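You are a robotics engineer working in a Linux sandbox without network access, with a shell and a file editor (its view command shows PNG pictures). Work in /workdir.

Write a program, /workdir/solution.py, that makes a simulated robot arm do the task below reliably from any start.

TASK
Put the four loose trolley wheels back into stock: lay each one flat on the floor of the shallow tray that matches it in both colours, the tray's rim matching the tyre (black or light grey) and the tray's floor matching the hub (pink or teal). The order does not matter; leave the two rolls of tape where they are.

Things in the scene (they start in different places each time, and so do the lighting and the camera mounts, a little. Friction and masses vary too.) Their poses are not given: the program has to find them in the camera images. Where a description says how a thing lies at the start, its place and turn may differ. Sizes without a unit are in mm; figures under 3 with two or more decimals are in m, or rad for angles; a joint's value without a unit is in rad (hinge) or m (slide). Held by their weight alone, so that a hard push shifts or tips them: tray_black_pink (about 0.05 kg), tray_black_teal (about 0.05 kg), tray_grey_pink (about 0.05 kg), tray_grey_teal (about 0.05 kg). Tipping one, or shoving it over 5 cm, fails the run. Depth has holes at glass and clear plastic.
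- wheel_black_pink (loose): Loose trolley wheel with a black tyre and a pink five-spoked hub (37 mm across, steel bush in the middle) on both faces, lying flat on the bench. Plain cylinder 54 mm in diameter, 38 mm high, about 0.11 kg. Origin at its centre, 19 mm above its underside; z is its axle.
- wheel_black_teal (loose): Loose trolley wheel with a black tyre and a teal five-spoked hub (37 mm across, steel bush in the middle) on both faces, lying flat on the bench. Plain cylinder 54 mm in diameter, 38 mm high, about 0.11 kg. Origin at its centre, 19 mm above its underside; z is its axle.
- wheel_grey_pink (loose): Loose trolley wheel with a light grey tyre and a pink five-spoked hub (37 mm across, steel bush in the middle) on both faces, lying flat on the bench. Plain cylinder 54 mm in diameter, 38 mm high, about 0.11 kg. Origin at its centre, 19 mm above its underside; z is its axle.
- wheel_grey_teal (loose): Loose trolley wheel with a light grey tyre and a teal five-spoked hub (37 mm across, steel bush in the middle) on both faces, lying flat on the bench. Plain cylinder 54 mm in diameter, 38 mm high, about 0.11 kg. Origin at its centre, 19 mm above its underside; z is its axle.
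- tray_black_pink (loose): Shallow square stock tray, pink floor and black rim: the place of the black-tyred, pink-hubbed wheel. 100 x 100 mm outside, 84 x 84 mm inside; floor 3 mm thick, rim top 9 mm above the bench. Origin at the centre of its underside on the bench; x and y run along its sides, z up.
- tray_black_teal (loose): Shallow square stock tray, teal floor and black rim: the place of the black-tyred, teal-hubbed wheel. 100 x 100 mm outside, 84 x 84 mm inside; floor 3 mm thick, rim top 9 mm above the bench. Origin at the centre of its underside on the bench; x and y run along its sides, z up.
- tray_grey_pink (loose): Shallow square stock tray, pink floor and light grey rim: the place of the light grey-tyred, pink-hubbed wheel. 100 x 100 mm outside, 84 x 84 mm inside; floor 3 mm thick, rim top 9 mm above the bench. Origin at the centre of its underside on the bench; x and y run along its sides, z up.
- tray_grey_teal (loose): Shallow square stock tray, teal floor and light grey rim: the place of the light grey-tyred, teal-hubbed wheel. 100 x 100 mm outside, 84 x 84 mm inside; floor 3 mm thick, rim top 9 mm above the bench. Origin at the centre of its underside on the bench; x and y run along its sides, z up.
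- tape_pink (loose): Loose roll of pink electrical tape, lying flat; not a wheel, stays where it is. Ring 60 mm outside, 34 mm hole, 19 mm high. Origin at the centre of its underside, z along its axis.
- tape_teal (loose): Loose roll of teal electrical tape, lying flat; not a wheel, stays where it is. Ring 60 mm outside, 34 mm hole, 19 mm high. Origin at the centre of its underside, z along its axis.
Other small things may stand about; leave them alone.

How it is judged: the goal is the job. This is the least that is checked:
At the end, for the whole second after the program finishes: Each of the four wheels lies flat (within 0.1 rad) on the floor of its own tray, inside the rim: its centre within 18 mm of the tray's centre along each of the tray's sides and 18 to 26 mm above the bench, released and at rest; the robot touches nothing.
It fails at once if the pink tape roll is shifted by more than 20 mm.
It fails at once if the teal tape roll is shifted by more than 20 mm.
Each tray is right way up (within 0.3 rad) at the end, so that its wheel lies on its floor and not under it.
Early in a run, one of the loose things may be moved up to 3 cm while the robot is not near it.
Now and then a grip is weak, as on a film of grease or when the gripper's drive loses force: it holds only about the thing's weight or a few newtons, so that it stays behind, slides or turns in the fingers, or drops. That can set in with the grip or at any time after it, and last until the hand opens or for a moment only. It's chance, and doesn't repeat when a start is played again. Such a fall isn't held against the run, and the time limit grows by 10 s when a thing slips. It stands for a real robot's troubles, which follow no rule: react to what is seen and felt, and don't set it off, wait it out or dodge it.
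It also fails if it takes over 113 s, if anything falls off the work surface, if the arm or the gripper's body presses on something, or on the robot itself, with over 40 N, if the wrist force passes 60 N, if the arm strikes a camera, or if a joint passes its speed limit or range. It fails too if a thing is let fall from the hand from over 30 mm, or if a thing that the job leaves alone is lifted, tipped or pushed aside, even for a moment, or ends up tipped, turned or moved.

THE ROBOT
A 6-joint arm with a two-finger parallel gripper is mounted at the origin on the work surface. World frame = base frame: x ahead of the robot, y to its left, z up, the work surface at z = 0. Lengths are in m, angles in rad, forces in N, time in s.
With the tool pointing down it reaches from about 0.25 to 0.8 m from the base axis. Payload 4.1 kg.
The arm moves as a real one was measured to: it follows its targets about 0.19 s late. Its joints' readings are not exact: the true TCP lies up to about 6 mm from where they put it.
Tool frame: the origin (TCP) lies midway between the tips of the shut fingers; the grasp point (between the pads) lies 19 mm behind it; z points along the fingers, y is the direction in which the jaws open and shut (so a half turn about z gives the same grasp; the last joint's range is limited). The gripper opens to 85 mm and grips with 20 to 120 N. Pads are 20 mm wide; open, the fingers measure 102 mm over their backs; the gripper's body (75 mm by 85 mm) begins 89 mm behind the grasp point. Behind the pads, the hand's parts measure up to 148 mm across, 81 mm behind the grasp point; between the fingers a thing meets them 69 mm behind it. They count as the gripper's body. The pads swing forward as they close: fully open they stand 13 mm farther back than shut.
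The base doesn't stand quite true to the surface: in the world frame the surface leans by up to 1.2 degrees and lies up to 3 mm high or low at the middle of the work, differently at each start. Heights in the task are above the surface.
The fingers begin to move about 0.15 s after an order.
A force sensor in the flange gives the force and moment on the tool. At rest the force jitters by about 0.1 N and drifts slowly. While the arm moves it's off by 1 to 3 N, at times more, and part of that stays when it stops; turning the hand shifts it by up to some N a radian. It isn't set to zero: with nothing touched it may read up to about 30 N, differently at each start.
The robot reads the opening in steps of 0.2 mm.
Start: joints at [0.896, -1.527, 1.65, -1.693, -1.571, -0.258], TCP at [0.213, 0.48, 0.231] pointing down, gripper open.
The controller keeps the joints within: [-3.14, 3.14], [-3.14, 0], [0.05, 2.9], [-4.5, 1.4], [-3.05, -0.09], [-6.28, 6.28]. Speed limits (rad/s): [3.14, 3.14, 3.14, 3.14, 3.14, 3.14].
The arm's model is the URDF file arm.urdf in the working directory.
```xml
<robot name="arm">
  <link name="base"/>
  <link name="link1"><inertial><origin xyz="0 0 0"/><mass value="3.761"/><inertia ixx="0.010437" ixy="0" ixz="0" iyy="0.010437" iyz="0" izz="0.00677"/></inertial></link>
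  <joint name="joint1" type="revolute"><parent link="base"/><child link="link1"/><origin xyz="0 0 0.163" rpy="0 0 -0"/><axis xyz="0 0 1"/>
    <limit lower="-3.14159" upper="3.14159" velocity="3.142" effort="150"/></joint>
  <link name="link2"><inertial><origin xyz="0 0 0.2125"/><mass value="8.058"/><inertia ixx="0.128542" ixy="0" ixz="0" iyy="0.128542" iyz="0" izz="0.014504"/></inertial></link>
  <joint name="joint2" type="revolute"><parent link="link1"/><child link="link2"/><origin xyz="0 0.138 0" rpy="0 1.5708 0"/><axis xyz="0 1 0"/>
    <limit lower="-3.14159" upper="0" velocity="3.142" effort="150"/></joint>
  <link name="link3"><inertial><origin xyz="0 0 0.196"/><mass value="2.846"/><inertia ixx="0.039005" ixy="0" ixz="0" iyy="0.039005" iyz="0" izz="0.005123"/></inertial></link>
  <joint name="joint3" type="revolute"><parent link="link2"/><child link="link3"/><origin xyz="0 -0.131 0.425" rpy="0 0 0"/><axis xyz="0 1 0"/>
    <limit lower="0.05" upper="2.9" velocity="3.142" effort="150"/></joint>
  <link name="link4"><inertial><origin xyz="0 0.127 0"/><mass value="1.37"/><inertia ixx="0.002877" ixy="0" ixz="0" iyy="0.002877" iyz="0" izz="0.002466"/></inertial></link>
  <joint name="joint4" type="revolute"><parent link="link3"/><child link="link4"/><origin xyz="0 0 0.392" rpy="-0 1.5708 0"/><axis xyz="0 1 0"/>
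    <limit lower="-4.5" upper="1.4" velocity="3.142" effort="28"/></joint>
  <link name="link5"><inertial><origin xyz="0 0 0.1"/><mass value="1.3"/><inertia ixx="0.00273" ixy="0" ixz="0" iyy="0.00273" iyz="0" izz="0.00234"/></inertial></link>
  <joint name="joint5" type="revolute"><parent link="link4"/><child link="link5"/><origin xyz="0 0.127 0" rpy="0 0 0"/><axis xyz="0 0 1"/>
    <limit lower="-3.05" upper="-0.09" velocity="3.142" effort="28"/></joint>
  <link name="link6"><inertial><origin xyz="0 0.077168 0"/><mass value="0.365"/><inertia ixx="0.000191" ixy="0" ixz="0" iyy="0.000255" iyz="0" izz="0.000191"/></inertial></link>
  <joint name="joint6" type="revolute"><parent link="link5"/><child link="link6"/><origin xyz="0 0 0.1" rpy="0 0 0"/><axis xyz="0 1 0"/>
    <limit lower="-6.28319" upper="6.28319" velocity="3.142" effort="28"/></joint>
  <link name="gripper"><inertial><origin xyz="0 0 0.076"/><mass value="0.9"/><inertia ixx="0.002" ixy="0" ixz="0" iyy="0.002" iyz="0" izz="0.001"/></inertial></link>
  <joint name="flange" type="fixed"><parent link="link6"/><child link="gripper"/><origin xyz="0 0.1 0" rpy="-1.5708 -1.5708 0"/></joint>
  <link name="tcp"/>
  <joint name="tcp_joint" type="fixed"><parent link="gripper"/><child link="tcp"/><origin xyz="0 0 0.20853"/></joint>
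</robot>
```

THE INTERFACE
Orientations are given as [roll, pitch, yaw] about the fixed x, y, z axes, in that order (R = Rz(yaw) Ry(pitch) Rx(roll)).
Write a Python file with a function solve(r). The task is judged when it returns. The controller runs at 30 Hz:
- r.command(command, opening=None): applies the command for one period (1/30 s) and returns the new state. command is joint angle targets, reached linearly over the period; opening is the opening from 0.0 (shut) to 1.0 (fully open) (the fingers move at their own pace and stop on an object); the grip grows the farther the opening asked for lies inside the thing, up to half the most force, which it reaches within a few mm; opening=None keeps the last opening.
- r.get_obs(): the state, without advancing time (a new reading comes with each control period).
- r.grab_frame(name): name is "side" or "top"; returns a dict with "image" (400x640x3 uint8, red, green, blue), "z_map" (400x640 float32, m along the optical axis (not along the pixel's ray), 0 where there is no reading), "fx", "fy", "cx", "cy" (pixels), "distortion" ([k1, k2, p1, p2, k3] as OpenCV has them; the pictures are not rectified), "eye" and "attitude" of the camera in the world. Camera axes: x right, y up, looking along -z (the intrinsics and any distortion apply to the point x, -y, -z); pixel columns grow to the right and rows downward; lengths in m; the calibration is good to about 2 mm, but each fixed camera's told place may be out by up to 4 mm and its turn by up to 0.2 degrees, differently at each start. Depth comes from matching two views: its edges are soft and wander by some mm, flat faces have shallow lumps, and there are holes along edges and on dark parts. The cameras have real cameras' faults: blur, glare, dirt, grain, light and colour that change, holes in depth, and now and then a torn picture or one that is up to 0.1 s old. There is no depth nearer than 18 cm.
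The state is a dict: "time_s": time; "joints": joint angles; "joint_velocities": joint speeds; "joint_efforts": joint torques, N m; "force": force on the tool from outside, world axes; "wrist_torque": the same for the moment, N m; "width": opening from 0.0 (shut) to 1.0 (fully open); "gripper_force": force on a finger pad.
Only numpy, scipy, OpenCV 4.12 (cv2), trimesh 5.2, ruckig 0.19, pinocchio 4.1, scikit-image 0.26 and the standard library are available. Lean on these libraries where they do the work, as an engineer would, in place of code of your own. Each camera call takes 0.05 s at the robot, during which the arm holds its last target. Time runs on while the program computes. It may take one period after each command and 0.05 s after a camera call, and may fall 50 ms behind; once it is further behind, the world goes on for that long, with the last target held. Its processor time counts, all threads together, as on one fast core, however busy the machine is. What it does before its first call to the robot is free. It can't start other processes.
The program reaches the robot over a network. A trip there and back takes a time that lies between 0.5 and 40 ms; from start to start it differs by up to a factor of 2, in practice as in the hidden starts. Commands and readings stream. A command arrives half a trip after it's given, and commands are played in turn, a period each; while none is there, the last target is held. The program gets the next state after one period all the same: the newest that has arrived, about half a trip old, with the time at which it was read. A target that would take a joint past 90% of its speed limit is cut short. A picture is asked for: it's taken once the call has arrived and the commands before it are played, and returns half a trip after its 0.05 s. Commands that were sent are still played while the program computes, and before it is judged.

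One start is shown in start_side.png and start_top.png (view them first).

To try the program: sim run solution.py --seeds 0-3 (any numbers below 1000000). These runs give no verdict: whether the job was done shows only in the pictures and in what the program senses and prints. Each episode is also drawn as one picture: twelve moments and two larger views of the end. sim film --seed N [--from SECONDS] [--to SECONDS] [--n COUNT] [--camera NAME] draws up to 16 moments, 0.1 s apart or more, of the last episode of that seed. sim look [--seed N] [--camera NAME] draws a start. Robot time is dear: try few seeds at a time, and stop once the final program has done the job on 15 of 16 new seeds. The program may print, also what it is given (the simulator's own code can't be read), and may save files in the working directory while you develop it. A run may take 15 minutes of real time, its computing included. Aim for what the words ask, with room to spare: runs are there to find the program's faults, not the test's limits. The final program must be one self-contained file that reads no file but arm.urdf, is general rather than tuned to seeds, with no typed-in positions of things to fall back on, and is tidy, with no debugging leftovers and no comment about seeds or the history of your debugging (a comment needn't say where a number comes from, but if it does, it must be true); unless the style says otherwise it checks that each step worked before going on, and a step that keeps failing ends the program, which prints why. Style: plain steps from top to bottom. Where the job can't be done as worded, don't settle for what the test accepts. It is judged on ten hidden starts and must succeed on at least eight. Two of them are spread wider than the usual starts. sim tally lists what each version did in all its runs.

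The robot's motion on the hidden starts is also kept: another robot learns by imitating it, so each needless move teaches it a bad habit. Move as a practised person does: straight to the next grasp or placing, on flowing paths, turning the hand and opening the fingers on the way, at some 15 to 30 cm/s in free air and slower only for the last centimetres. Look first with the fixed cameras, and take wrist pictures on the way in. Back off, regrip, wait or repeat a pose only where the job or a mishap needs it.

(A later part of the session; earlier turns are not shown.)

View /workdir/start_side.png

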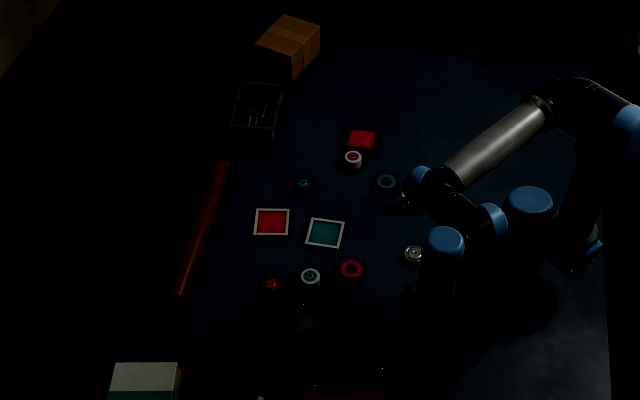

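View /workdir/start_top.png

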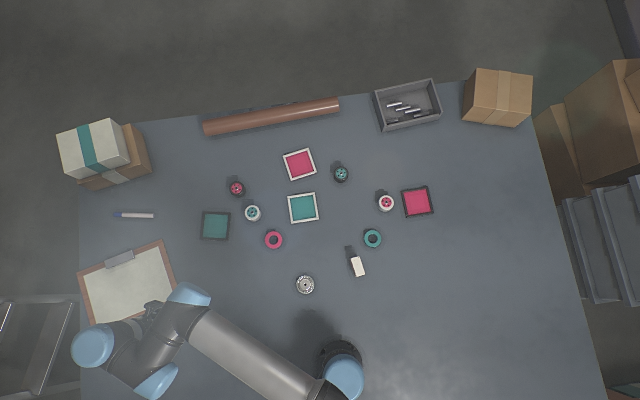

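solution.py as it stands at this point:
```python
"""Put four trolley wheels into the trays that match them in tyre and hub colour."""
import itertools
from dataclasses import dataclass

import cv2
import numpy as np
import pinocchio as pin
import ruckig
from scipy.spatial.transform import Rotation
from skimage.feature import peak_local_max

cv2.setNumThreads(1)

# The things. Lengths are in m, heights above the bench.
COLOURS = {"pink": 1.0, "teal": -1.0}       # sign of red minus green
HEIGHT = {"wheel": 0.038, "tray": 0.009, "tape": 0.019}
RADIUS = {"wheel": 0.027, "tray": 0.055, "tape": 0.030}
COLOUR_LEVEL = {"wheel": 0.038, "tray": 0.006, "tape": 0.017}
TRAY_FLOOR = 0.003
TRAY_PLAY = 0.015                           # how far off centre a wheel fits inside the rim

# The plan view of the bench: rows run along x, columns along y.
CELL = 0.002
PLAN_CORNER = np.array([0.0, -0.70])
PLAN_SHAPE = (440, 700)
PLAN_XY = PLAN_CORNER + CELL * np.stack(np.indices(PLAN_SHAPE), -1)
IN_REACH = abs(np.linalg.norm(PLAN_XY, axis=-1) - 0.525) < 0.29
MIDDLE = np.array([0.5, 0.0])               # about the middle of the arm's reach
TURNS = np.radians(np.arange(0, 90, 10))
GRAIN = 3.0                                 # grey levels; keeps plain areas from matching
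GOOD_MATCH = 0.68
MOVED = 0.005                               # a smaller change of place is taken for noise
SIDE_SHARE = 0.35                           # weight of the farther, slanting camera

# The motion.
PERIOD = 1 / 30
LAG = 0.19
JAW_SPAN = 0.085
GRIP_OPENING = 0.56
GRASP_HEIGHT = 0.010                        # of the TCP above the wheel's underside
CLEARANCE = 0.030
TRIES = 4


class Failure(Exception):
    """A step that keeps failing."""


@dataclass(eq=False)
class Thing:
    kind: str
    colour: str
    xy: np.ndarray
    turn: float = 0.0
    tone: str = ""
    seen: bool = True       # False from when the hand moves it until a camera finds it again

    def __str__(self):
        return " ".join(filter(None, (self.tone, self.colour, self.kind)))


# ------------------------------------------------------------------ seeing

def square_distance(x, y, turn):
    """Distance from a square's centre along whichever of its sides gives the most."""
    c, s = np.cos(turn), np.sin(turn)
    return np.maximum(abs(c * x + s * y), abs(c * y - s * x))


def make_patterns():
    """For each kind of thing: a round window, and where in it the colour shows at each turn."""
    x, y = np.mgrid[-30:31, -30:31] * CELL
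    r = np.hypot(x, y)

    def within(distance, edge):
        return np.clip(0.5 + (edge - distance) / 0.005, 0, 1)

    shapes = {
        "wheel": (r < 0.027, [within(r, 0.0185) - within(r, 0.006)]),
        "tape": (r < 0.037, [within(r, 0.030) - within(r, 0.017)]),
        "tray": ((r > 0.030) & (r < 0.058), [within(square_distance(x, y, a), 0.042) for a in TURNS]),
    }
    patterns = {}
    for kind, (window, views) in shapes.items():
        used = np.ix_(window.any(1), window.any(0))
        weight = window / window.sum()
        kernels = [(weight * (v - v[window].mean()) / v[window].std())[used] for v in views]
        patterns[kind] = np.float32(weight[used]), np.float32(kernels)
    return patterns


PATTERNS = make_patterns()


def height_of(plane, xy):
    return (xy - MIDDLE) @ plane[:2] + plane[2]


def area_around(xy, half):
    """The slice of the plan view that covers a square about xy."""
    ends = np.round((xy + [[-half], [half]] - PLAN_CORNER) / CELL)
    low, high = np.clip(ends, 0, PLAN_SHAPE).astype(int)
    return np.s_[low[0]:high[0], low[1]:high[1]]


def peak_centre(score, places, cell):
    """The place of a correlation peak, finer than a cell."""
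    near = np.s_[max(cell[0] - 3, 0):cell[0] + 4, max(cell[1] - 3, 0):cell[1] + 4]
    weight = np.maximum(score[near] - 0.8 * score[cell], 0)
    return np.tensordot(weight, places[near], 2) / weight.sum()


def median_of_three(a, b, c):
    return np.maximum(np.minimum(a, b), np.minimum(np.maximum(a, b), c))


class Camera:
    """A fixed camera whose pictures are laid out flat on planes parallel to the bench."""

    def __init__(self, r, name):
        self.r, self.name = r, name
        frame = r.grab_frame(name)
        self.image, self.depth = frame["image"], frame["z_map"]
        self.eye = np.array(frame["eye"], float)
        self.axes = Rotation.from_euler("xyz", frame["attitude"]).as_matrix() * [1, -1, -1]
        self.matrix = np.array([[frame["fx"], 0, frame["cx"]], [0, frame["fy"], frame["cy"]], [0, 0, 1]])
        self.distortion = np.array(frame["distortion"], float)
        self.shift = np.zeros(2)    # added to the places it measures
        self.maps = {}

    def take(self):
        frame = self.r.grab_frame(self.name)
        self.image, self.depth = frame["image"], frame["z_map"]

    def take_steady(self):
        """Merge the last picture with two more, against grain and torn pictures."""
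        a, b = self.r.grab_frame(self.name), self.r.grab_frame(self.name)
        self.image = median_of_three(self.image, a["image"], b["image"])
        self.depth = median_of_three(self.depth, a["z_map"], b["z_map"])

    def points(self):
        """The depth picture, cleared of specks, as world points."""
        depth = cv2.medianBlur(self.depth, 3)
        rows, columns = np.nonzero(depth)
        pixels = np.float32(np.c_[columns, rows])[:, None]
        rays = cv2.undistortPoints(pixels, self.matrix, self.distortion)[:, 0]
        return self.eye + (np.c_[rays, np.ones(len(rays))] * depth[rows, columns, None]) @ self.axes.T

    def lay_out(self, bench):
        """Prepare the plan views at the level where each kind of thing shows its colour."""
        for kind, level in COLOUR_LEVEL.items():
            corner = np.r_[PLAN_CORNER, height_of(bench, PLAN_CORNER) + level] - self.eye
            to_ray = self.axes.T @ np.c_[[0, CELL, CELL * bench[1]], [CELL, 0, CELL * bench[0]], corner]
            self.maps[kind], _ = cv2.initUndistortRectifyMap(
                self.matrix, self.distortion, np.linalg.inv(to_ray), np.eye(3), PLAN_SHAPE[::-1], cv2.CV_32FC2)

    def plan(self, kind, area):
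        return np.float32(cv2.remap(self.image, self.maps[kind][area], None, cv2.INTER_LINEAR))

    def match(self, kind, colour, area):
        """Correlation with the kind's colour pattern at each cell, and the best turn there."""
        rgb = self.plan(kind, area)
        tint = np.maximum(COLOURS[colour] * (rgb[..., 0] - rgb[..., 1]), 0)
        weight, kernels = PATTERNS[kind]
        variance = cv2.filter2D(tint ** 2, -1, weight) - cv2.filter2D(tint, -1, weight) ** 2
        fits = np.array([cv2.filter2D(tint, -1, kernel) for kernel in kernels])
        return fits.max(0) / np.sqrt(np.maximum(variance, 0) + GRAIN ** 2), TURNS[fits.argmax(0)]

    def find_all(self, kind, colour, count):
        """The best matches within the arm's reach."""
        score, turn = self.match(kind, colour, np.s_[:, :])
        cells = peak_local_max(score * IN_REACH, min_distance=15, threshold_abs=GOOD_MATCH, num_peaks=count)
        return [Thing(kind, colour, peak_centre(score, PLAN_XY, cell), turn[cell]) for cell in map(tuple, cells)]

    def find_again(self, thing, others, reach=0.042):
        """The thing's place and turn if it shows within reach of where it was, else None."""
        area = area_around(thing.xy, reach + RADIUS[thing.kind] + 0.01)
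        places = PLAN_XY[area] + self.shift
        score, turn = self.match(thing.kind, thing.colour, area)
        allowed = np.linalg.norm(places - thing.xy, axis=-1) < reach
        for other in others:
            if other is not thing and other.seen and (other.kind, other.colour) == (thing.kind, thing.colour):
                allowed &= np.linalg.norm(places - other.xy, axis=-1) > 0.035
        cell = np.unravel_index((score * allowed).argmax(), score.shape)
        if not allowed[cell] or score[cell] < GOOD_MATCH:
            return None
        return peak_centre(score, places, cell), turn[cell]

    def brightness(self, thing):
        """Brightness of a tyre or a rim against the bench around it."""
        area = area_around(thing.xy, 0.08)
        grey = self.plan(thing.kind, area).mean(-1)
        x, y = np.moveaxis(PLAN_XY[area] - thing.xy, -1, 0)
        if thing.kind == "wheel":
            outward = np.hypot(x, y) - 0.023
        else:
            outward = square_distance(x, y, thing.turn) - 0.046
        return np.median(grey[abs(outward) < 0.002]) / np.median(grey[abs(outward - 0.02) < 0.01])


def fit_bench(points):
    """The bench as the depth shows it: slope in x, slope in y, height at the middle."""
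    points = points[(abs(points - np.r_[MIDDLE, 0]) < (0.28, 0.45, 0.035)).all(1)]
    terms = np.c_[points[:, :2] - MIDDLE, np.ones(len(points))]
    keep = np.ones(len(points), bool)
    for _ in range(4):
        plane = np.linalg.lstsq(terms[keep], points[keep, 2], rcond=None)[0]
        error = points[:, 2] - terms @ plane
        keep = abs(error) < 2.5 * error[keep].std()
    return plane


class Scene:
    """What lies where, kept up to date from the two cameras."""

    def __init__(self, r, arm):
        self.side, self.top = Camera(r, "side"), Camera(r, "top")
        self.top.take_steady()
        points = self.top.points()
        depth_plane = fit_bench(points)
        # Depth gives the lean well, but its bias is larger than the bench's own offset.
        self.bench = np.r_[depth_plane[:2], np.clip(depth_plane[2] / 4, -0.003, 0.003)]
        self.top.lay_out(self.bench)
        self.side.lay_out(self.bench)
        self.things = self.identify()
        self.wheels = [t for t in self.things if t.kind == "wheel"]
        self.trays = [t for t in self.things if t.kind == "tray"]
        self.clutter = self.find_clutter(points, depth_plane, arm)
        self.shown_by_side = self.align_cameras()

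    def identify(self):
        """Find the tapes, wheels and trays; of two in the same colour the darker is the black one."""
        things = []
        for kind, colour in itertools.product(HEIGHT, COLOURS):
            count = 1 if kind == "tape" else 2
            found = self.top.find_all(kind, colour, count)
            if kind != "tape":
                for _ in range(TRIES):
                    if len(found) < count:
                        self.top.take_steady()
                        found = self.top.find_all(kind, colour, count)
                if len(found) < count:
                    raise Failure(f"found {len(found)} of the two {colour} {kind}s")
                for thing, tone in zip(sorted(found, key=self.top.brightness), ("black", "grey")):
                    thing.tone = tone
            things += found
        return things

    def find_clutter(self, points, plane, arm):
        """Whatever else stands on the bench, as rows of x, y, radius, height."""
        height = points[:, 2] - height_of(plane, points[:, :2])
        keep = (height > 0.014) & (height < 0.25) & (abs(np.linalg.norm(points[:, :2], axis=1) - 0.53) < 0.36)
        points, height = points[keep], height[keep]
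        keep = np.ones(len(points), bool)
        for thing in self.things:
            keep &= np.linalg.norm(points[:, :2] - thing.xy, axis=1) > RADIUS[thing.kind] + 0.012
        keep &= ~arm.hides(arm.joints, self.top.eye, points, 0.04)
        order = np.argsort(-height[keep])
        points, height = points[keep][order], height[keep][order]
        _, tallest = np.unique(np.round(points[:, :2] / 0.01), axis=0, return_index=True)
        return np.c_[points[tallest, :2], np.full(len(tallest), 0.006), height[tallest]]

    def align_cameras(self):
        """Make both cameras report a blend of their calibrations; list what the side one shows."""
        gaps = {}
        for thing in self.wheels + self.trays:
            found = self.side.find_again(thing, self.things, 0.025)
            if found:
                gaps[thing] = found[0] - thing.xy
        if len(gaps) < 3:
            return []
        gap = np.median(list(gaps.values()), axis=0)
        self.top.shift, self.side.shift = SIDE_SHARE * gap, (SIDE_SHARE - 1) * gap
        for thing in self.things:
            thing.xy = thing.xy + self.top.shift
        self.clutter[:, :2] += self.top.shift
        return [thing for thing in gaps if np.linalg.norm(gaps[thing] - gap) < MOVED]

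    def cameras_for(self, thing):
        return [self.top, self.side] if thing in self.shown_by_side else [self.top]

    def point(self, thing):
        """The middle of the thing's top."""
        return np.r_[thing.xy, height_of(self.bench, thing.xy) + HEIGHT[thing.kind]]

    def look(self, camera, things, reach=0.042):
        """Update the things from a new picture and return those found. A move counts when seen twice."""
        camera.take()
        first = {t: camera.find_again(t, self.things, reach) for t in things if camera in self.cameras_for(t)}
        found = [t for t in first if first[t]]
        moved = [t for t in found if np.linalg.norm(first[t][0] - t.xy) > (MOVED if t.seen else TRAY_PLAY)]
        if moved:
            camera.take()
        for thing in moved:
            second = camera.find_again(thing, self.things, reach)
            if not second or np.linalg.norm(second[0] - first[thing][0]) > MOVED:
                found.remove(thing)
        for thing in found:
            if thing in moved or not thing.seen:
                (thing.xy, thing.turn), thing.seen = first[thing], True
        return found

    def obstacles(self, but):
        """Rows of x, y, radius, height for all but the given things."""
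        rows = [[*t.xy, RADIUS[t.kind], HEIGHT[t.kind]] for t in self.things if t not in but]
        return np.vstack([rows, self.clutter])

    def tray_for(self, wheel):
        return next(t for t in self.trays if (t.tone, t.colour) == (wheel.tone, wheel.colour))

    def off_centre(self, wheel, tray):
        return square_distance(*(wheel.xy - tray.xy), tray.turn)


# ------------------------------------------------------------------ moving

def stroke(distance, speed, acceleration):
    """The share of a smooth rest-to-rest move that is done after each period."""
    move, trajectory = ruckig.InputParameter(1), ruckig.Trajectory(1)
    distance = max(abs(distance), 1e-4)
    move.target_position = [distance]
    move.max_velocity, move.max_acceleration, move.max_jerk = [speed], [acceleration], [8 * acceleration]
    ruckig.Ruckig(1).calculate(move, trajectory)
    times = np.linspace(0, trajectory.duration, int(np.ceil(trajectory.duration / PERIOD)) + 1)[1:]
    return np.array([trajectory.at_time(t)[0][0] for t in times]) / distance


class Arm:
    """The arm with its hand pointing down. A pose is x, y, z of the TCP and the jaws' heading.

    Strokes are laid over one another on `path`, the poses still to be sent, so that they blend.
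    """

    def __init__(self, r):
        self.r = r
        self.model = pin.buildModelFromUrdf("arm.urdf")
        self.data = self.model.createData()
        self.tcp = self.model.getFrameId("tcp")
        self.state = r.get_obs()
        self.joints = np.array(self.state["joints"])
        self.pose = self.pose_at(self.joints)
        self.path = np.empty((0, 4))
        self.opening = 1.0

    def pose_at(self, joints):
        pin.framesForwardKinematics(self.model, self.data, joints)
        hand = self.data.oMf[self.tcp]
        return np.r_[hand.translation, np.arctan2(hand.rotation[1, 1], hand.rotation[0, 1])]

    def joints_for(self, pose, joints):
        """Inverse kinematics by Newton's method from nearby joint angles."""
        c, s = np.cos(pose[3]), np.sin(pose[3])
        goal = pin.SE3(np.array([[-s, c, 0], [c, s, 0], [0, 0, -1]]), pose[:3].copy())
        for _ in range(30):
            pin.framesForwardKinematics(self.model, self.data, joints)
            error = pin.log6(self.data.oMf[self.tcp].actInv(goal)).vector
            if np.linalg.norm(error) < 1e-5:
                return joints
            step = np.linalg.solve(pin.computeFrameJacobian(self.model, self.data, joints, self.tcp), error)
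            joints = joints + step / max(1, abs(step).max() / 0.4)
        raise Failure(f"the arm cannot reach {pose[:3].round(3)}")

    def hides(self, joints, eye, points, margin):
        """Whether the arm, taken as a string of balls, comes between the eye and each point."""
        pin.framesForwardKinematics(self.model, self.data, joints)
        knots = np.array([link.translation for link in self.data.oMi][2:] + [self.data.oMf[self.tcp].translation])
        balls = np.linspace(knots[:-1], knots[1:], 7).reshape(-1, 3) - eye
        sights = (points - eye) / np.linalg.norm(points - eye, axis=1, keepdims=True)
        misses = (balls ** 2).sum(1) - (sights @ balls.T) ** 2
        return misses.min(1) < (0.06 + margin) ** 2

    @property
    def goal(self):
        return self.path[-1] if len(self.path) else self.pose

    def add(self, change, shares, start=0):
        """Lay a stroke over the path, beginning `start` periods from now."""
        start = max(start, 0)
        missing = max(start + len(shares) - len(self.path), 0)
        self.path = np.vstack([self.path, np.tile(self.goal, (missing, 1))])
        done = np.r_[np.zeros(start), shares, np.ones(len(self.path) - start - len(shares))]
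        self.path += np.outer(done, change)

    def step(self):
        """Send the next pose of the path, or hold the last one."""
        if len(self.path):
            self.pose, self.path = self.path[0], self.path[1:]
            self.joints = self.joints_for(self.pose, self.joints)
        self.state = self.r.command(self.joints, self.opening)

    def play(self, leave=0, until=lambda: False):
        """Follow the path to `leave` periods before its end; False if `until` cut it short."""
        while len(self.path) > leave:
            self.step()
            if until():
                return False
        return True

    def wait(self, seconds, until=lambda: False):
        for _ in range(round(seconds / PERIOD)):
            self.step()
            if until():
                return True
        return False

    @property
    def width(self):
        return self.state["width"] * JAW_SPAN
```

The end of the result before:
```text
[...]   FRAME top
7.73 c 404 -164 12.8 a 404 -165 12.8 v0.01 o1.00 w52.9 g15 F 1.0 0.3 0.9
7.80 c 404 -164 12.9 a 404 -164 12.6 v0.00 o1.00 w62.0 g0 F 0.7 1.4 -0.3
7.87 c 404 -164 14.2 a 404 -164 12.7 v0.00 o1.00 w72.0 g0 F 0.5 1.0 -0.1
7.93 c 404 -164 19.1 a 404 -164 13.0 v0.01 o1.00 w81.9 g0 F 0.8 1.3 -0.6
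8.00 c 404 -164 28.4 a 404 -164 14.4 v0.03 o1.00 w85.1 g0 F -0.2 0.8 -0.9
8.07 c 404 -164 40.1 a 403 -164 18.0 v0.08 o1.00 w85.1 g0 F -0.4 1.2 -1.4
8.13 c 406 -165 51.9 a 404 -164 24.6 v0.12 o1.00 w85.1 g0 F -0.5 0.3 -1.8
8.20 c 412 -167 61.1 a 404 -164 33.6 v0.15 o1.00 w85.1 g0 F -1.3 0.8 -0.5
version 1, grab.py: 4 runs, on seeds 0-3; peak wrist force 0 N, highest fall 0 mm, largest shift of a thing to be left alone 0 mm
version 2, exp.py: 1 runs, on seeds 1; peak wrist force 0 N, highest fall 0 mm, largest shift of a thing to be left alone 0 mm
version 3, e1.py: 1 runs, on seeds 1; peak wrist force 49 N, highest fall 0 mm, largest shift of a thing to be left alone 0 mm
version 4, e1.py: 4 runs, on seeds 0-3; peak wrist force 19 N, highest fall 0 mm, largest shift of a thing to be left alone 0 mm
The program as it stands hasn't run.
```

```bash
cd /workdir; time (for s in $(seq 100 259); do p=$(sim look --seed $s --camera top | awk '{print $2}'); mv $p data/look_top_$s.png; done)
cat > t2.py <<'E'
from dev import *
import glob
class Fake:
    def __init__(s,im): s.im=im
    def grab_frame(s,n): return dict(image=s.im,z_map=np.zeros((400,640),np.float32),fx=384.,fy=384.,cx=319.5,cy=199.5,distortion=np.zeros(5),eye=[.26,0,1.34],attitude=[.215,.01,-1.6])
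res=[]
for p in sorted(glob.glob("data/look_top_*.png")):
    c=Camera(Fake(cv2.imread(p)[...,::-1].copy()),"top"); c.lay_out(np.zeros(3))
    for kind in HEIGHT:
        for col in COLOURS:
            n=1+(kind!="tape"); s,tn=c.match(kind,col,np.s_[:,:])
            cells=peak_local_max(s*IN_REACH,min_distance=15,num_peaks=n+1); v=[s[tuple(k)] for k in cells]
            b=sorted(c.brightness(Thing(kind,col,PLAN_XY[tuple(k)],tn[tuple(k)])) for k in cells[:n])
            res.append((p,kind,col,v[n-1],v[n],b[-1]/b[0] if n>1 else 9,b,np.linalg.norm(PLAN_XY[tuple(cells[:n].T)],axis=1)))
print("lowest true");[print(r[:3],"%.2f %.2f"%r[3:5]) for r in sorted(res,key=lambda r:r[3])[:14]]
print("highest false");[print(r[:3],"%.2f %.2f"%r[3:5]) for r in sorted(res,key=lambda r:-r[4])[:8]]
print("tone");[print(r[:3],"%.2f"%r[5],np.round(r[6],2)) for r in sorted(res,key=lambda r:r[5])[:8]]
rr=np.concatenate([r[7] for r in res]); print(np.percentile(rr,[0,.2,1,99,99.8,100]))
E
python3 t2.py
python3 - <<'E'
import pickle,cv2,numpy as np
o=[]
for n,t in (("r25818",11.5),("r22082",6.5)):
    log,fr=pickle.load(open(f"data/{n}.pkl","rb"))
    f=[f for f in fr if f[0]=="side" and f[3]["time_s"]>t-1][0]; o.append(f[1]["image"][...,::-1])
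cv2.imwrite("a.png",np.hstack(o))
E
```

View /workdir/a.png

```text
lowest true
('data/look_top_197.png', 'tape', 'pink') 0.33 0.32
('data/look_top_239.png', 'wheel', 'teal') 0.84 0.55
('data/look_top_115.png', 'wheel', 'teal') 0.85 0.50
('data/look_top_123.png', 'wheel', 'teal') 0.86 0.56
('data/look_top_102.png', 'tray', 'teal') 0.86 0.43
('data/look_top_134.png', 'wheel', 'teal') 0.87 0.51
('data/look_top_153.png', 'wheel', 'teal') 0.88 0.56
('data/look_top_223.png', 'tray', 'teal') 0.88 0.54
('data/look_top_241.png', 'wheel', 'teal') 0.88 0.51
('data/look_top_239.png', 'tape', 'teal') 0.88 0.37
('data/look_top_243.png', 'wheel', 'teal') 0.88 0.62
('data/look_top_149.png', 'wheel', 'teal') 0.88 0.49
('data/look_top_239.png', 'tape', 'pink') 0.89 0.36
('data/look_top_167.png', 'tray', 'teal') 0.89 0.45
highest false
('data/look_top_11.png', 'wheel', 'teal') 0.92 0.71
('data/look_top_208.png', 'wheel', 'teal') 0.95 0.68
('data/look_top_109.png', 'wheel', 'teal') 0.95 0.68
('data/look_top_119.png', 'wheel', 'teal') 0.94 0.65
('data/look_top_120.png', 'wheel', 'teal') 0.93 0.65
('data/look_top_18.png', 'wheel', 'teal') 0.93 0.64
('data/look_top_131.png', 'wheel', 'teal') 0.94 0.64
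('data/look_top_217.png', 'wheel', 'teal') 0.95 0.63
tone
('data/look_top_239.png', 'wheel', 'teal') 1.35 [0.77 1.03]
('data/look_top_239.png', 'wheel', 'pink') 1.40 [0.74 1.03]
('data/look_top_11.png', 'tray', 'teal') 1.40 [0.79 1.11]
('data/look_top_11.png', 'wheel', 'teal') 1.48 [0.74 1.09]
('data/look_top_11.png', 'wheel', 'pink') 1.48 [0.81 1.2 ]
('data/look_top_168.png', 'tray', 'pink') 1.51 [0.83 1.25]
('data/look_top_239.png', 'tray', 'pink') 1.51 [0.73 1.11]
('data/look_top_211.png', 'wheel', 'pink') 1.53 [0.93 1.42]
[0.33899853 0.40173775 0.41440038 0.73595473 0.7480971  0.78147553]

real	6m56.132s
user	0m5.696s
sys	0m1.301s
```

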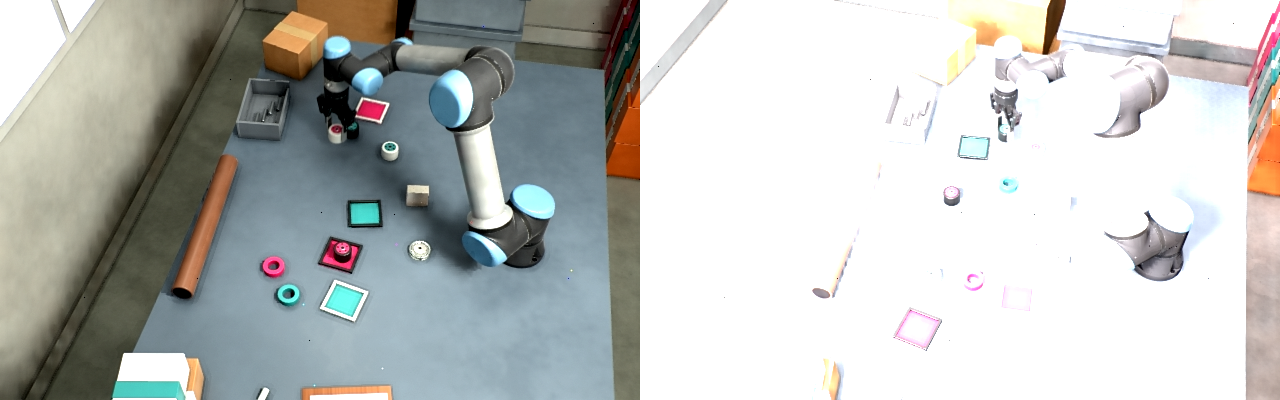

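```bash
cd /workdir; python3 -c "
import cv2,numpy as np
L=[cv2.resize(cv2.imread(f'data/look_top_{s}.png')[80:350,100:540],None,fx=2,fy=2) for s in (197,239,208,115)]
cv2.imwrite('a.png',np.vstack([np.hstack(L[:2]),np.hstack(L[2:])]))
A=np.array([cv2.imread(f'data/look_top_{s}.png') for s in range(100,260)]).astype(int)
cv2.imwrite('b.png',cv2.resize(np.clip((A[...,2]-A[...,1]).max(0)*2,0,255).astype(np.uint8),None,fx=2,fy=2))
"
cat > t3.py <<'E'
from dev import *
import pickle,sys
class Play:
    def __init__(s,p): s.log,s.fr=pickle.load(open(p,"rb")); s.i=0
    def get_obs(s): return s.fr[0][3]
    def grab_frame(s,n): s.i+=1; return s.fr[s.i-1][1]
for p in sys.argv[1:]:
    r=Play(p); arm=Arm(r); sc=Scene(r,arm); print(p,[str(t) for t in sc.trays])
    for n,f,i,o in r.fr[4:]:
        c=getattr(sc,n); c.image=f["image"]; out=""
        for t in sc.trays:
            a=area_around(t.xy,.1); s,_=c.match(t.kind,t.colour,a); m=np.linalg.norm(PLAN_XY[a]-t.xy,axis=-1)<.04
            k=np.unravel_index((s*m).argmax(),s.shape)
            out+=" | %s %.2f %-12s"%("v" if in_view(arm,sc,o["joints"],c,[t]) else "-",s[k],((peak_centre(s,PLAN_XY[a],k)+c.shift-t.xy)*1000).round(0))
        print("%4s %.1f"%(n,o["time_s"]),out)
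E
python3 t3.py data/r25818.pkl data/r22082.pkl
```

View /workdir/a.png

```text
data/r25818.pkl ['black pink tray', 'grey pink tray', 'grey teal tray', 'black teal tray']
 top 2.9  | - 0.64 [-4. -1.]    | v 0.93 [-0. -0.]    | - 0.88 [1. 0.]      | - 0.60 [  6. -28.] 
 top 4.4  | v 0.96 [0. 0.]      | v 0.93 [-0. -0.]    | v 0.96 [0. 0.]      | - 0.44 [-0.  2.]   
side 5.8  | v 0.96 [1. 1.]      | - 0.40 [ 5. -8.]    | v 0.92 [1. 1.]      | v 0.92 [1. 2.]     
 top 7.3  | - 0.37 [ 4. -4.]    | v 0.93 [-0. -0.]    | - 0.95 [ 0. -0.]    | - 0.55 [ 2. -1.]   
 top 9.0  | v 0.91 [-1.  1.]    | v 0.93 [-0. -0.]    | v 0.96 [0. 0.]      | - 0.78 [ 0. -0.]   
 top 10.2  | v 0.91 [-1.  1.]    | - 0.68 [ 0. -1.]    | v 0.95 [0. 0.]      | v 0.95 [ 0. -0.]   
side 11.2  | v 0.91 [-0.  2.]    | v 0.90 [-0. -3.]    | v 0.92 [1. 1.]      | v 0.93 [0. 1.]     
 top 12.9  | v 0.91 [-0.  1.]    | - 0.38 [2. 1.]      | v 0.96 [0. 0.]      | v 0.95 [ 0. -0.]   
 top 13.8  | v 0.91 [-0.  1.]    | - 0.00 [-33.  19.]  | v 0.96 [0. 0.]      | v 0.95 [ 0. -0.]   
 top 14.7  | v 0.91 [-0.  1.]    | - 0.49 [ 2. -4.]    | v 0.95 [0. 0.]      | v 0.95 [ 0. -0.]   
side 16.6  | v 0.88 [-0.  2.]    | - 0.00 [nan nan]    | v 0.93 [1. 1.]      | - 0.93 [1. 1.]     
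 top 18.1  | v 0.91 [-0.  1.]    | v 0.84 [-1. -0.]    | v 0.96 [0. 0.]      | - 0.35 [43. -4.]   
 top 19.3  | v 0.91 [-1.  1.]    | v 0.85 [-1. -1.]    | v 0.96 [0. 0.]      | - 0.86 [-0.  1.]   
 top 20.5  | v 0.91 [-0.  1.]    | - 0.84 [-0. -1.]    | v 0.95 [0. 0.]      | v 0.89 [-0.  0.]   
side 23.2  | - 0.63 [2. 3.]      | v 0.73 [-1. -5.]    | v 0.93 [0. 1.]      | - 0.38 [-4. -0.]   
side 23.2  | - 0.58 [3. 3.]      | v 0.74 [-1. -5.]    | v 0.92 [0. 1.]      | - 0.39 [-4.  0.]   
 top 24.9  | - 0.62 [ 2. -1.]    | v 0.84 [-1. -0.]    | - 0.28 [ -6. -34.]  | v 0.90 [-0.  0.]   
 top 26.5  | v 0.90 [-0.  0.]    | v 0.84 [-1. -0.]    | - 0.84 [-0.  1.]    | v 0.91 [-1.  0.]   
data/r22082.pkl ['black pink tray', 'grey pink tray', 'black teal tray', 'grey teal tray']
 top 3.5  | v 0.97 [0. 0.]      | v 0.93 [0. 0.]      | - 0.94 [0. 0.]      | v 0.94 [-0. -0.]   
 top 3.6  | v 0.97 [ 0. -0.]    | v 0.93 [-0. -0.]    | - 0.94 [ 0. -0.]    | v 0.95 [ 0. -0.]   
 top 5.1  | v 0.97 [0. 0.]      | v 0.93 [-0.  0.]    | - 0.95 [0. 0.]      | v 0.95 [-0. -0.]   
side 6.2  | v 0.20 [ 7. -6.]    | v 0.54 [-0. -0.]    | - 0.64 [-3. -4.]    | v 0.00 [ 35. -19.] 
 top 7.6  | v 0.97 [0. 0.]      | v 0.93 [-0.  0.]    | - 0.59 [-11.  18.]  | v 0.95 [-0. -0.]   
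side 8.7  | v 0.91 [-1. -2.]    | v 0.87 [ 0. -1.]    | v 0.81 [ 1. -0.]    | v 0.86 [-0. -1.]   
 top 9.7  | v 0.97 [0. 0.]      | v 0.93 [-0.  0.]    | v 0.83 [0. 0.]      | v 0.94 [0. 0.]     
side 12.6  | v 0.66 [ 0. -3.]    | v 0.83 [ 0. -1.]    | v 0.74 [-0.  2.]    | v 0.68 [ 1. -2.]   
 top 14.2  | v 0.97 [0. 0.]      | - 0.36 [23. -0.]    | v 0.84 [0. 0.]      | v 0.95 [-0. -0.]   
side 15.5  | v 0.93 [-1. -2.]    | v 0.77 [-0. -2.]    | - 0.80 [ 1. -0.]    | - 0.45 [-0. -2.]   
 top 16.4  | - 0.97 [0. 0.]      | - 0.87 [1. 0.]      | v 0.83 [0. 1.]      | - 0.34 [ 11. -21.] 
 top 18.8  | v 0.97 [0. 0.]      | v 0.87 [1. 1.]      | v 0.85 [1. 0.]      | - 0.19 [ 5. -4.]   
 top 21.5  | v 0.97 [0. 0.]      | v 0.88 [1. 1.]      | - 0.69 [2. 1.]      | v 0.80 [1. 1.]     
side 23.9  | v 0.93 [-1. -2.]    | v 0.78 [ 0. -3.]    | - 0.42 [  3. -20.]  | - 0.78 [-0. -3.]   
 top 25.2  | - 0.33 [ -1. -11.]  | - 0.25 [-30.   3.]  | v 0.84 [1. 0.]      | v 0.84 [1. 1.]     
 top 27.0  | - 0.88 [0. 1.]      | - 0.42 [ 1. -3.]    | v 0.85 [0. 0.]      | v 0.83 [0. 0.]     
/workdir/dev.py:113: RuntimeWarning: invalid value encountered in divide
  return np.tensordot(weight, places[near], 2) / weight.sum()
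```

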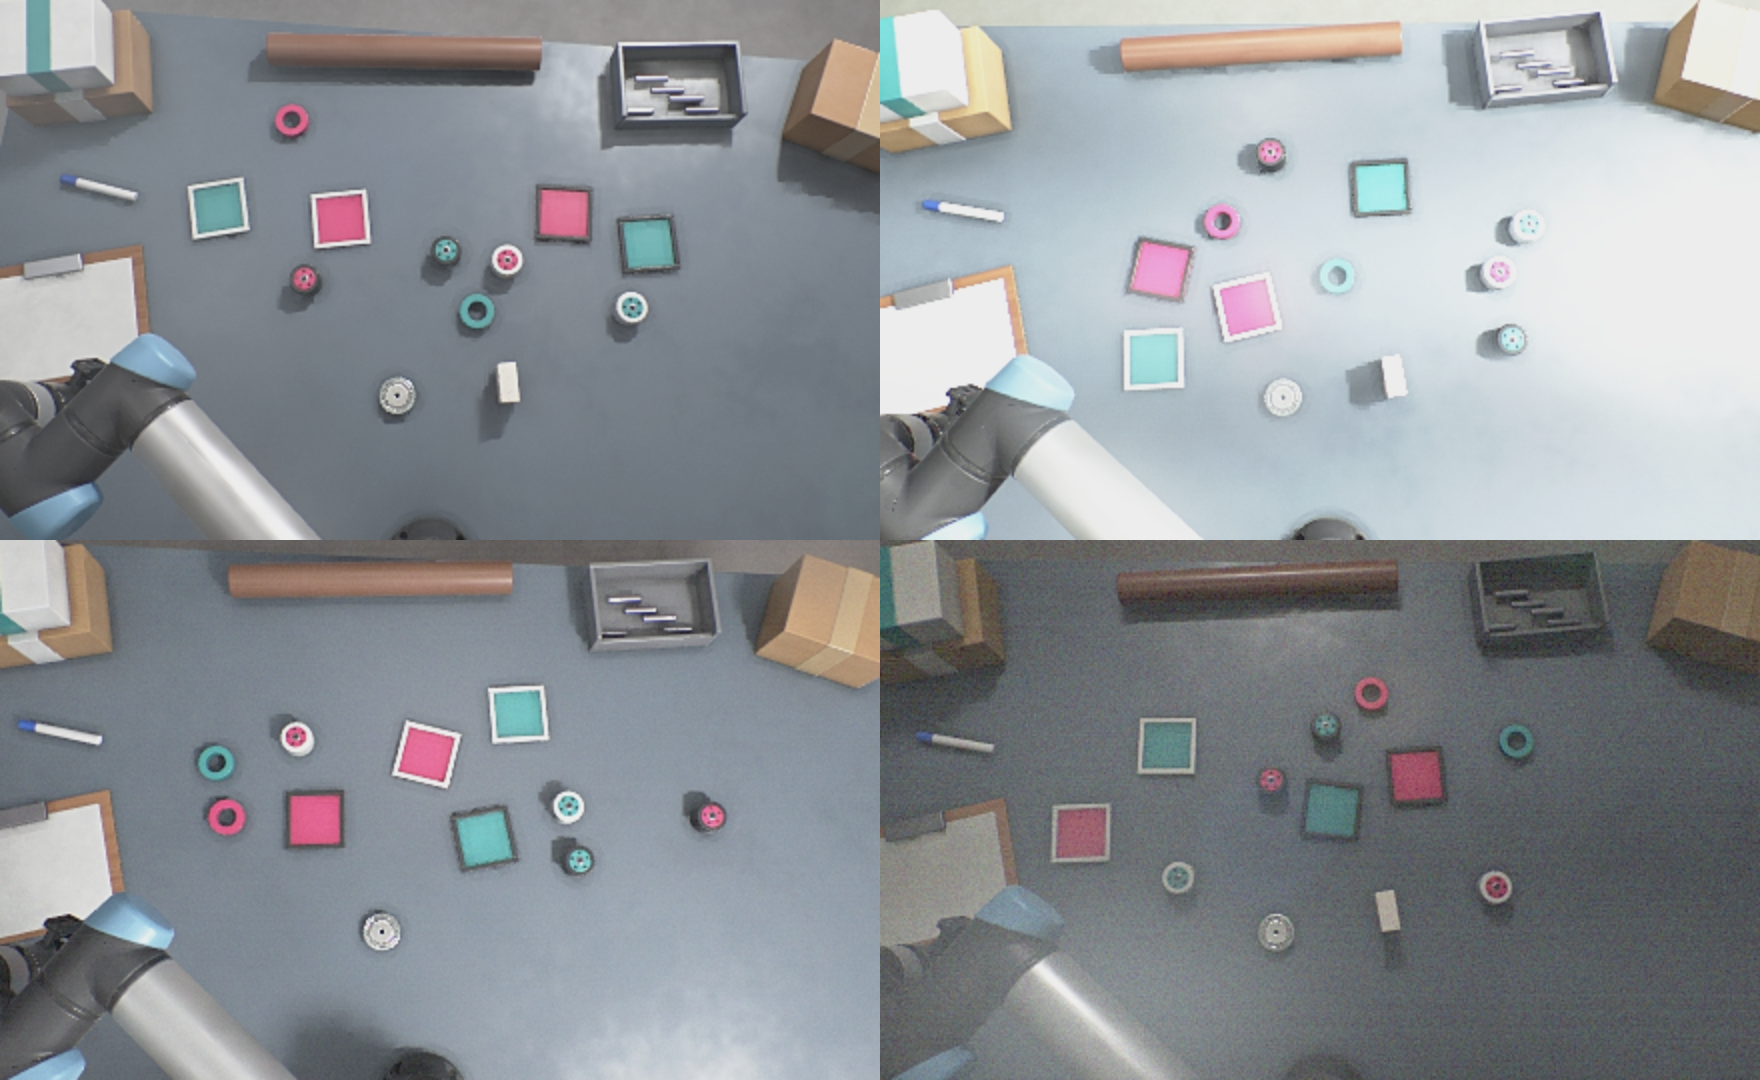

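```bash
cd /workdir; python3 - <<'E'
s=open("dev.py").read()
def rep(a,b):
    global s
    assert s.count(a)==1,(s.count(a),a); s=s.replace(a,b)
def between(a,b,new):
    global s
    i=s.index(a); j=s.index(b,i); s=s[:i]+new+s[j:]
rep("PLAN_SHAPE = (440, 700)","PLAN_SHAPE = (450, 700)")
rep("- 0.525) < 0.29","- 0.54) < 0.30")
rep("GOOD_MATCH = 0.68\nMOVED = 0.005 ","GOOD_MATCH, SURE_MATCH = 0.72, 0.85\nMOVED = 0.006 ")
between("FIRM_GRIP, LIGHT_GRIP","GRASP_HEIGHT",'''GRIP = 0.615                                # about 20 N: a wheel that lands early gives way in the fingers
SQUEEZE = 0.5
''')
rep('''    def find_again(self, thing, others, reach=0.042):''','''    def find_again(self, thing, others, reach, least):''')
rep('''            if other is not thing and other.seen and (other.kind, other.colour) == (thing.kind, thing.colour):
''','''            alike = other is not thing and (other.kind, other.colour) == (thing.kind, thing.colour)
            if alike and (other.seen or other.bedded):
''')
rep("score[cell] < GOOD_MATCH:","score[cell] < least:")
between("            found = self.top.find_all(kind, colour, count)\n","                if len(found) < count:\n                    raise",'''            found = self.top.find_all(kind, colour, count)
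            if kind != "tape":
''')
rep("self.things, 0.025)","self.things, 0.025, GOOD_MATCH)")
rep("def look(self, camera, things, reach=0.042):","def look(self, camera, things, reach=0.042, least=GOOD_MATCH):")
rep("{t: camera.find_again(t, self.things, reach) for t in things if camera in self.cameras_for(t)}","{t: camera.find_again(t, self.things, reach, least) for t in things}")
rep("camera.find_again(thing, self.things, reach)","camera.find_again(thing, self.things, reach, least)")
rep('''        return [self.top, self.side] if thing in self.shown_by_side else [self.top]
''','''        """The side camera cannot tell a hub from the tray floor behind it well enough."""
        in_tray = {t for w in self.wheels if (tray := self.tray_under(w)) for t in (w, tray)}
        return [self.top, self.side] if thing in self.shown_by_side and thing not in in_tray else [self.top]
''')
between("    @property\n    def holding","def free_heading",'''    @property
    def gripping(self):
        return self.state["gripper_force"] > 10

    @property
    def empty(self):
        """The pads feel nothing and have closed as far as the grip asks."""
        return self.state["gripper_force"] < 4 and self.width < GRIP * JAW_SPAN + 0.0006

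    def stop(self):
        """Stop sinking at once, and let any other motion die away."""
        steps = np.diff(np.vstack([self.pose, self.path[:8]]), axis=0)
        steps[:, 2] = np.maximum(steps[:, 2], 0)
        self.pose = np.r_[self.pose[:2], max(self.pose[2], self.pose_at(self.state["joints"])[2]), self.pose[3]]
        self.path = self.pose + np.cumsum(steps * np.linspace(1, 0, len(steps))[:, None], axis=0)

    def grip(self):
        """Wait for the closing fingers to bear on something or to meet nothing."""
        self.wait(0.7, until=lambda: self.gripping or self.empty)
        self.wait(0.1, until=lambda: self.gripping)

    def release(self):
        """Wait for the opening fingers to come clear of a wheel."""
        if not self.wait(1.5, until=lambda: self.width > 2 * RADIUS["wheel"] + 0.002):
            raise Failure("the fingers do not open")


''')
between("def glance","def last_clear_view",'''def glance(arm, scene, camera, wanted=None, but=None):
    """Update the wanted thing and all else that the camera shows just now."""
    things = [t for t in scene.things if t not in (wanted, but)]
    things = in_view(arm, scene, arm.state["joints"], camera, things)
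    return scene.look(camera, things + ([wanted] if wanted else []))


''')
rep("return carried is not None and not arm.holding","return carried is not None and arm.empty")
rep("glance(arm, scene, camera, but=carried)","glance(arm, scene, camera, wanted=thing, but=carried)")
between("def pick","def withdraw",'''def pick(arm, scene, wheel):
    """Grip the wheel across its tyre; returns whether it is in the fingers."""
    seen = head_for(arm, scene, wheel)
    z = height_of(scene.bench, wheel.xy) + GRASP_HEIGHT + (TRAY_FLOOR if scene.tray_under(wheel) else 0)
    if seen:
        add_descent(arm, z)
    else:  # Pass the wheel's top slowly, in case it is no longer where it was.
        add_descent(arm, z + 0.022)
        arm.add([0, 0, -0.022, 0], stroke(0.022, 0.025, 0.3), len(arm.path) - 3)
    rest = arm.state["force"][2]
    wheel.seen = wheel.bedded = False
    if not arm.play(until=lambda: arm.state["force"][2] - rest > 2 * TOUCH_FORCE):
        arm.stop()
        print(f"a finger struck something at the {wheel}")
        return False

    arm.opening = GRIP
    arm.step()
    glance(arm, scene, scene.top, but=wheel)
    arm.grip()
    print("  grip %.1f %.1f t %.2f" % (arm.width * 1000, arm.state["gripper_force"], arm.state["time_s"]))#DBG
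    if not arm.gripping and not arm.empty:
        print(f"the grip on the {wheel} feels weak: gripping again")
        arm.opening = 0.8
        arm.release()
        arm.opening = GRIP
        arm.grip()
    if arm.empty or arm.width > 2 * RADIUS["wheel"] + 0.004:
        print(f"the fingers missed the {wheel}")
        return False
    return True


def carry(arm, scene, wheel, tray):
    """Bring the wheel down toward the tray's floor; returns False if it is lost on the way."""
    for _ in range(TRIES):
        head_for(arm, scene, tray, carried=wheel)
        if not arm.empty:
            add_descent(arm, scene.floor_of(tray) + GRASP_HEIGHT + 0.004)
            if arm.play(5, until=lambda: arm.empty):
                return True

        # Squeeze to make sure that the wheel is gone before the hand is opened in the air.
        wheel.xy = arm.pose_at(arm.state["joints"])[:2]
        arm.stop()
        arm.opening = SQUEEZE
        if arm.wait(0.5, until=lambda: arm.width < 0.047):
            print(f"the {wheel} slipped from the fingers")
            print("  t %.2f" % arm.state["time_s"], wheel.xy)#DBG
            return False
        arm.opening = GRIP
    raise Failure(f"the grip on the {wheel} keeps failing")


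def set_down(arm, scene, wheel, tray):
    """Lower the wheel by feel until it bears on the tray, and let go."""
    rest = arm.state["force"][2]
    arm.add([0, 0, -0.012, 0], np.linspace(0, 1, 32), len(arm.path) - 4)
    touched = not arm.play(until=lambda: arm.state["force"][2] - rest > TOUCH_FORCE)
    arm.stop()
    early = arm.pose[2] - GRASP_HEIGHT - scene.floor_of(tray)
    print("  touch", touched, "%.1f" % (early * 1000), "g %.0f" % arm.state["gripper_force"], "hd %.2f" % arm.pose[3], "t %.2f" % arm.state["time_s"])#DBG
    wheel.xy, wheel.bedded = arm.pose[:2].copy(), touched and early < 0.003
    arm.opening = 1.0
    arm.step()
    glance(arm, scene, scene.top, but=wheel)
    arm.release()


''')
rep("    def tray_under(self","""    def floor_of(self, tray):
        return height_of(self.bench, tray.xy) + TRAY_FLOOR

    def tray_under(self""")
rep("and xy[0] > 0.15","and xy[0] > 0.28")
between("def find_wheels","def next_wheel",'''def find_wheels(arm, scene, wheels, nearest):
    """Get the hand out of the way and find wheels that it has moved, searching ever wider."""
    for reach in (nearest, 0.15, 0.6):
        if wheels := [w for w in wheels if not w.seen]:
            withdraw(arm, scene, wheels, reach)
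            glance(arm, scene, scene.top)
        for _ in range(2):
            if wheels := [w for w in wheels if not w.seen]:
                scene.look(scene.top, wheels, reach)
    for wheel in wheels:
        if not wheel.seen:
            raise Failure(f"the {wheel} is not lying flat anywhere in sight")


def recover(arm, scene, wheel):
    """Open the hand and find a wheel that was missed or dropped, from here if it shows clearly."""
    arm.opening = 1.0
    arm.play()
    if arm.pose[2] > height_of(scene.bench, arm.pose[:2]) + HEIGHT["wheel"]:
        for camera in scene.cameras_for(wheel):
            if scene.look(camera, [wheel], 0.07, SURE_MATCH):
                return
    find_wheels(arm, scene, [wheel], 0.06)


def survey(r, arm):
    """Find everything; if something does not show, swing the arm farther aside and look again."""
    try:
        return Scene(r, arm)
    except Failure as failure:
        print(f"{failure}: looking again")
    add_crossing(arm, Rotation.from_euler("z", 0.35).apply(arm.pose[:3])[:2], arm.pose[3])
    arm.play()
    arm.wait(2 * LAG * PERIOD)
    return Scene(r, arm)


''')
rep("    scene = Scene(r, arm)\n    r.scene","    scene = survey(r, arm)\n    r.scene")
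between("        if not (pick(arm",'    print("all four','''        tray = scene.tray_for(wheel)
        if pick(arm, scene, wheel) and carry(arm, scene, wheel, tray):
            set_down(arm, scene, wheel, tray)
        else:
            recover(arm, scene, wheel)
        if not next_wheel(arm, scene):
            find_wheels(arm, scene, scene.wheels, 0.035)
''')
open("dev.py","w").write(s)
E
cat > inj.txt <<'E'

_carry=carry; N=[0]; _cmd=Rec.command; PLAN={}
def command(s,q,o=None):
    k=len(s.log)
    if PLAN.get("a",1e9)<=k<PLAN.get("b",0): o=0.64
    return _cmd(s,q,o)
Rec.command=command
_desc=add_descent
def carry(arm,scene,wheel,tray):
    global add_descent
    N[0]+=1; n=N[0]; k=len(arm.r.log); add_descent=_desc
    if n==1: add_descent=lambda a,z:_desc(a,z-0.016)
    if n==2: PLAN.update(a=k,b=k+10)
    if n==4: PLAN.update(a=k+22,b=k+27)
    if n==6:
        def add_descent(a,z):
            _desc(a,z); k=len(a.r.log)+len(a.path); PLAN.update(a=k-16,b=k-12)
    print(" INJ",n,arm.state["time_s"])
    try: return _carry(arm,scene,wheel,tray)
    finally: add_descent=_desc
E
cat dev.py wrap.txt inj.txt > e2.py; sim run e2.py --seeds 4-5
```

```text
seed 4: ran (31.22 s, 0.9 s of it while the program computed)
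  peaks (forces smoothed over 0.04 s; joint_speed as a share of its limit): {'wrist_N': 42.87, 'joint_speed': 0.24}
  printed:
    t 0.8833 [-0.0124 -0.0034 -0.0009] [0.0007 0.0014] 8
      look grey pink wheel side 27 True 0.164
      grip 52.6 19.4 t 3.53
     INJ 1 3.5333
      look grey pink tray side 17 True 0.111
      touch True -0.9 g 24 hd -0.42 t 5.00
      update top black pink tray True [-8.8 15.6] t 5.2
      look black pink wheel side 11 True 0.09
      grip 52.6 19.8 t 7.42
     INJ 2 7.425
    the black pink wheel slipped from the fingers
      t 8.19 [0.47532908 0.45549844]
      update side black pink wheel False [-2.5  0.9] t 8.3
      grip 52.6 19.8 t 10.72
     INJ 3 10.7167
      look black pink tray top 31 True 0.275
      touch True -0.8 g 21 hd -0.42 t 14.35
      update top grey pink wheel False [-1.4  0. ] t 14.4
      look grey teal wheel side 19 True 0.16
      update top black pink wheel False [-2.4  4.2] t 16.5
      grip 52.6 19.5 t 16.83
     INJ 4 16.8333
    the grey teal wheel slipped from the fingers
      t 18.17 [ 0.50149602 -0.18458896]
      update top grey teal wheel False [-27.3  -2.9] t 19.9
      look grey teal wheel side 15 True 0.09
      grip 52.6 19.2 t 21.91
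     INJ 5 21.9083
      look grey teal tray side 13 True 0.112
      touch True 1.8 g 20 hd -0.42 t 24.07
      look black teal wheel side 11 True 0.093
      grip 52.6 19.7 t 26.54
     INJ 6 26.5417
      look black teal tray side 15 False 0.114
      touch True 21.4 g 14 hd -0.42 t 27.93
      update top grey teal wheel False [-3.1  0.4] t 28.0
      update top black teal wheel False [-1.9 -0. ] t 29.8
    all four wheels are seen in their trays
    data/r26616.pkl
    final [[-2.0, 4.0], [-1.0, 0.0], [-2.0, -0.0], [-3.0, 0.0]]
seed 5: ran (41.47 s, 0.71 s of it while the program computed)
  peaks (forces smoothed over 0.04 s; joint_speed as a share of its limit): {'wrist_N': 41.61, 'joint_speed': 0.26}
  printed:
    t 0.7417 [0.0005 0.0189 0.0006] [0.0009 0.0013] 8
      look grey teal wheel side 21 False 0.121
      update top black teal tray True [ 19.  -14.1] t 4.2
      grip 52.6 17.5 t 4.42
     INJ 1 4.425
      touch True -1.7 g 22 hd -0.42 t 6.39
      look grey pink wheel top 23 True 0.203
      update top grey teal wheel False [-1.2  1.4] t 9.0
      grip 52.6 17.6 t 9.38
     INJ 2 9.375
    the grey pink wheel slipped from the fingers
      t 10.14 [ 0.56826934 -0.16321437]
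      update top grey pink wheel False [-3.1  2. ] t 11.6
      update side black teal tray True [ 1.4 -5.9] t 12.3
      look grey pink wheel side 15 False 0.082
      grip 52.6 17.6 t 14.57
     INJ 3 14.5667
      look grey pink tray side 13 True 0.111
      touch True 0.5 g 18 hd -1.03 t 17.20
      update top black teal tray True [-1.4  6.2] t 17.4
      look black teal wheel side 13 False 0.107
      update top grey pink wheel False [-0.7  0.4] t 20.2
      grip 52.6 17.5 t 20.50
     INJ 4 20.5
      look black teal tray top 37 True 0.31
    the black teal wheel slipped from the fingers
      t 21.90 [ 0.53116736 -0.15449505]
      update top black teal wheel False [ 3.2 24.9] t 22.1
      look black teal wheel side 13 False 0.093
      grip 52.6 17.6 t 24.71
     INJ 5 24.7083
      touch True 0.9 g 19 hd -1.11 t 27.07
      look black pink wheel side 13 False 0.11
      update top black teal wheel False [-1.   4.4] t 30.1
      grip 52.6 17.7 t 30.47
     INJ 6 30.4667
      look black pink tray side 13 False 0.111
    the black pink wheel slipped from the fingers
      t 33.33 [0.49949017 0.29882592]
      update top black pink wheel False [-8.3 20.1] t 35.0
      look black pink wheel top 15 True 0.121
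      grip 52.6 17.7 t 36.88
     INJ 7 36.875
      touch True 0.4 g 19 hd -1.11 t 38.21
      update top black pink wheel False [ 0.1 -0.8] t 40.1
    all four wheels are seen in their trays
    data/r21572.pkl
    final [[-1.0, 0.0], [0.0, -1.0], [-1.0, 4.0], [-1.0, 1.0]]
seed 4 drawn, picture: /workdir/pics/film_12_4.png
seed 5 drawn, picture: /workdir/pics/film_12_5.png
2 run
```

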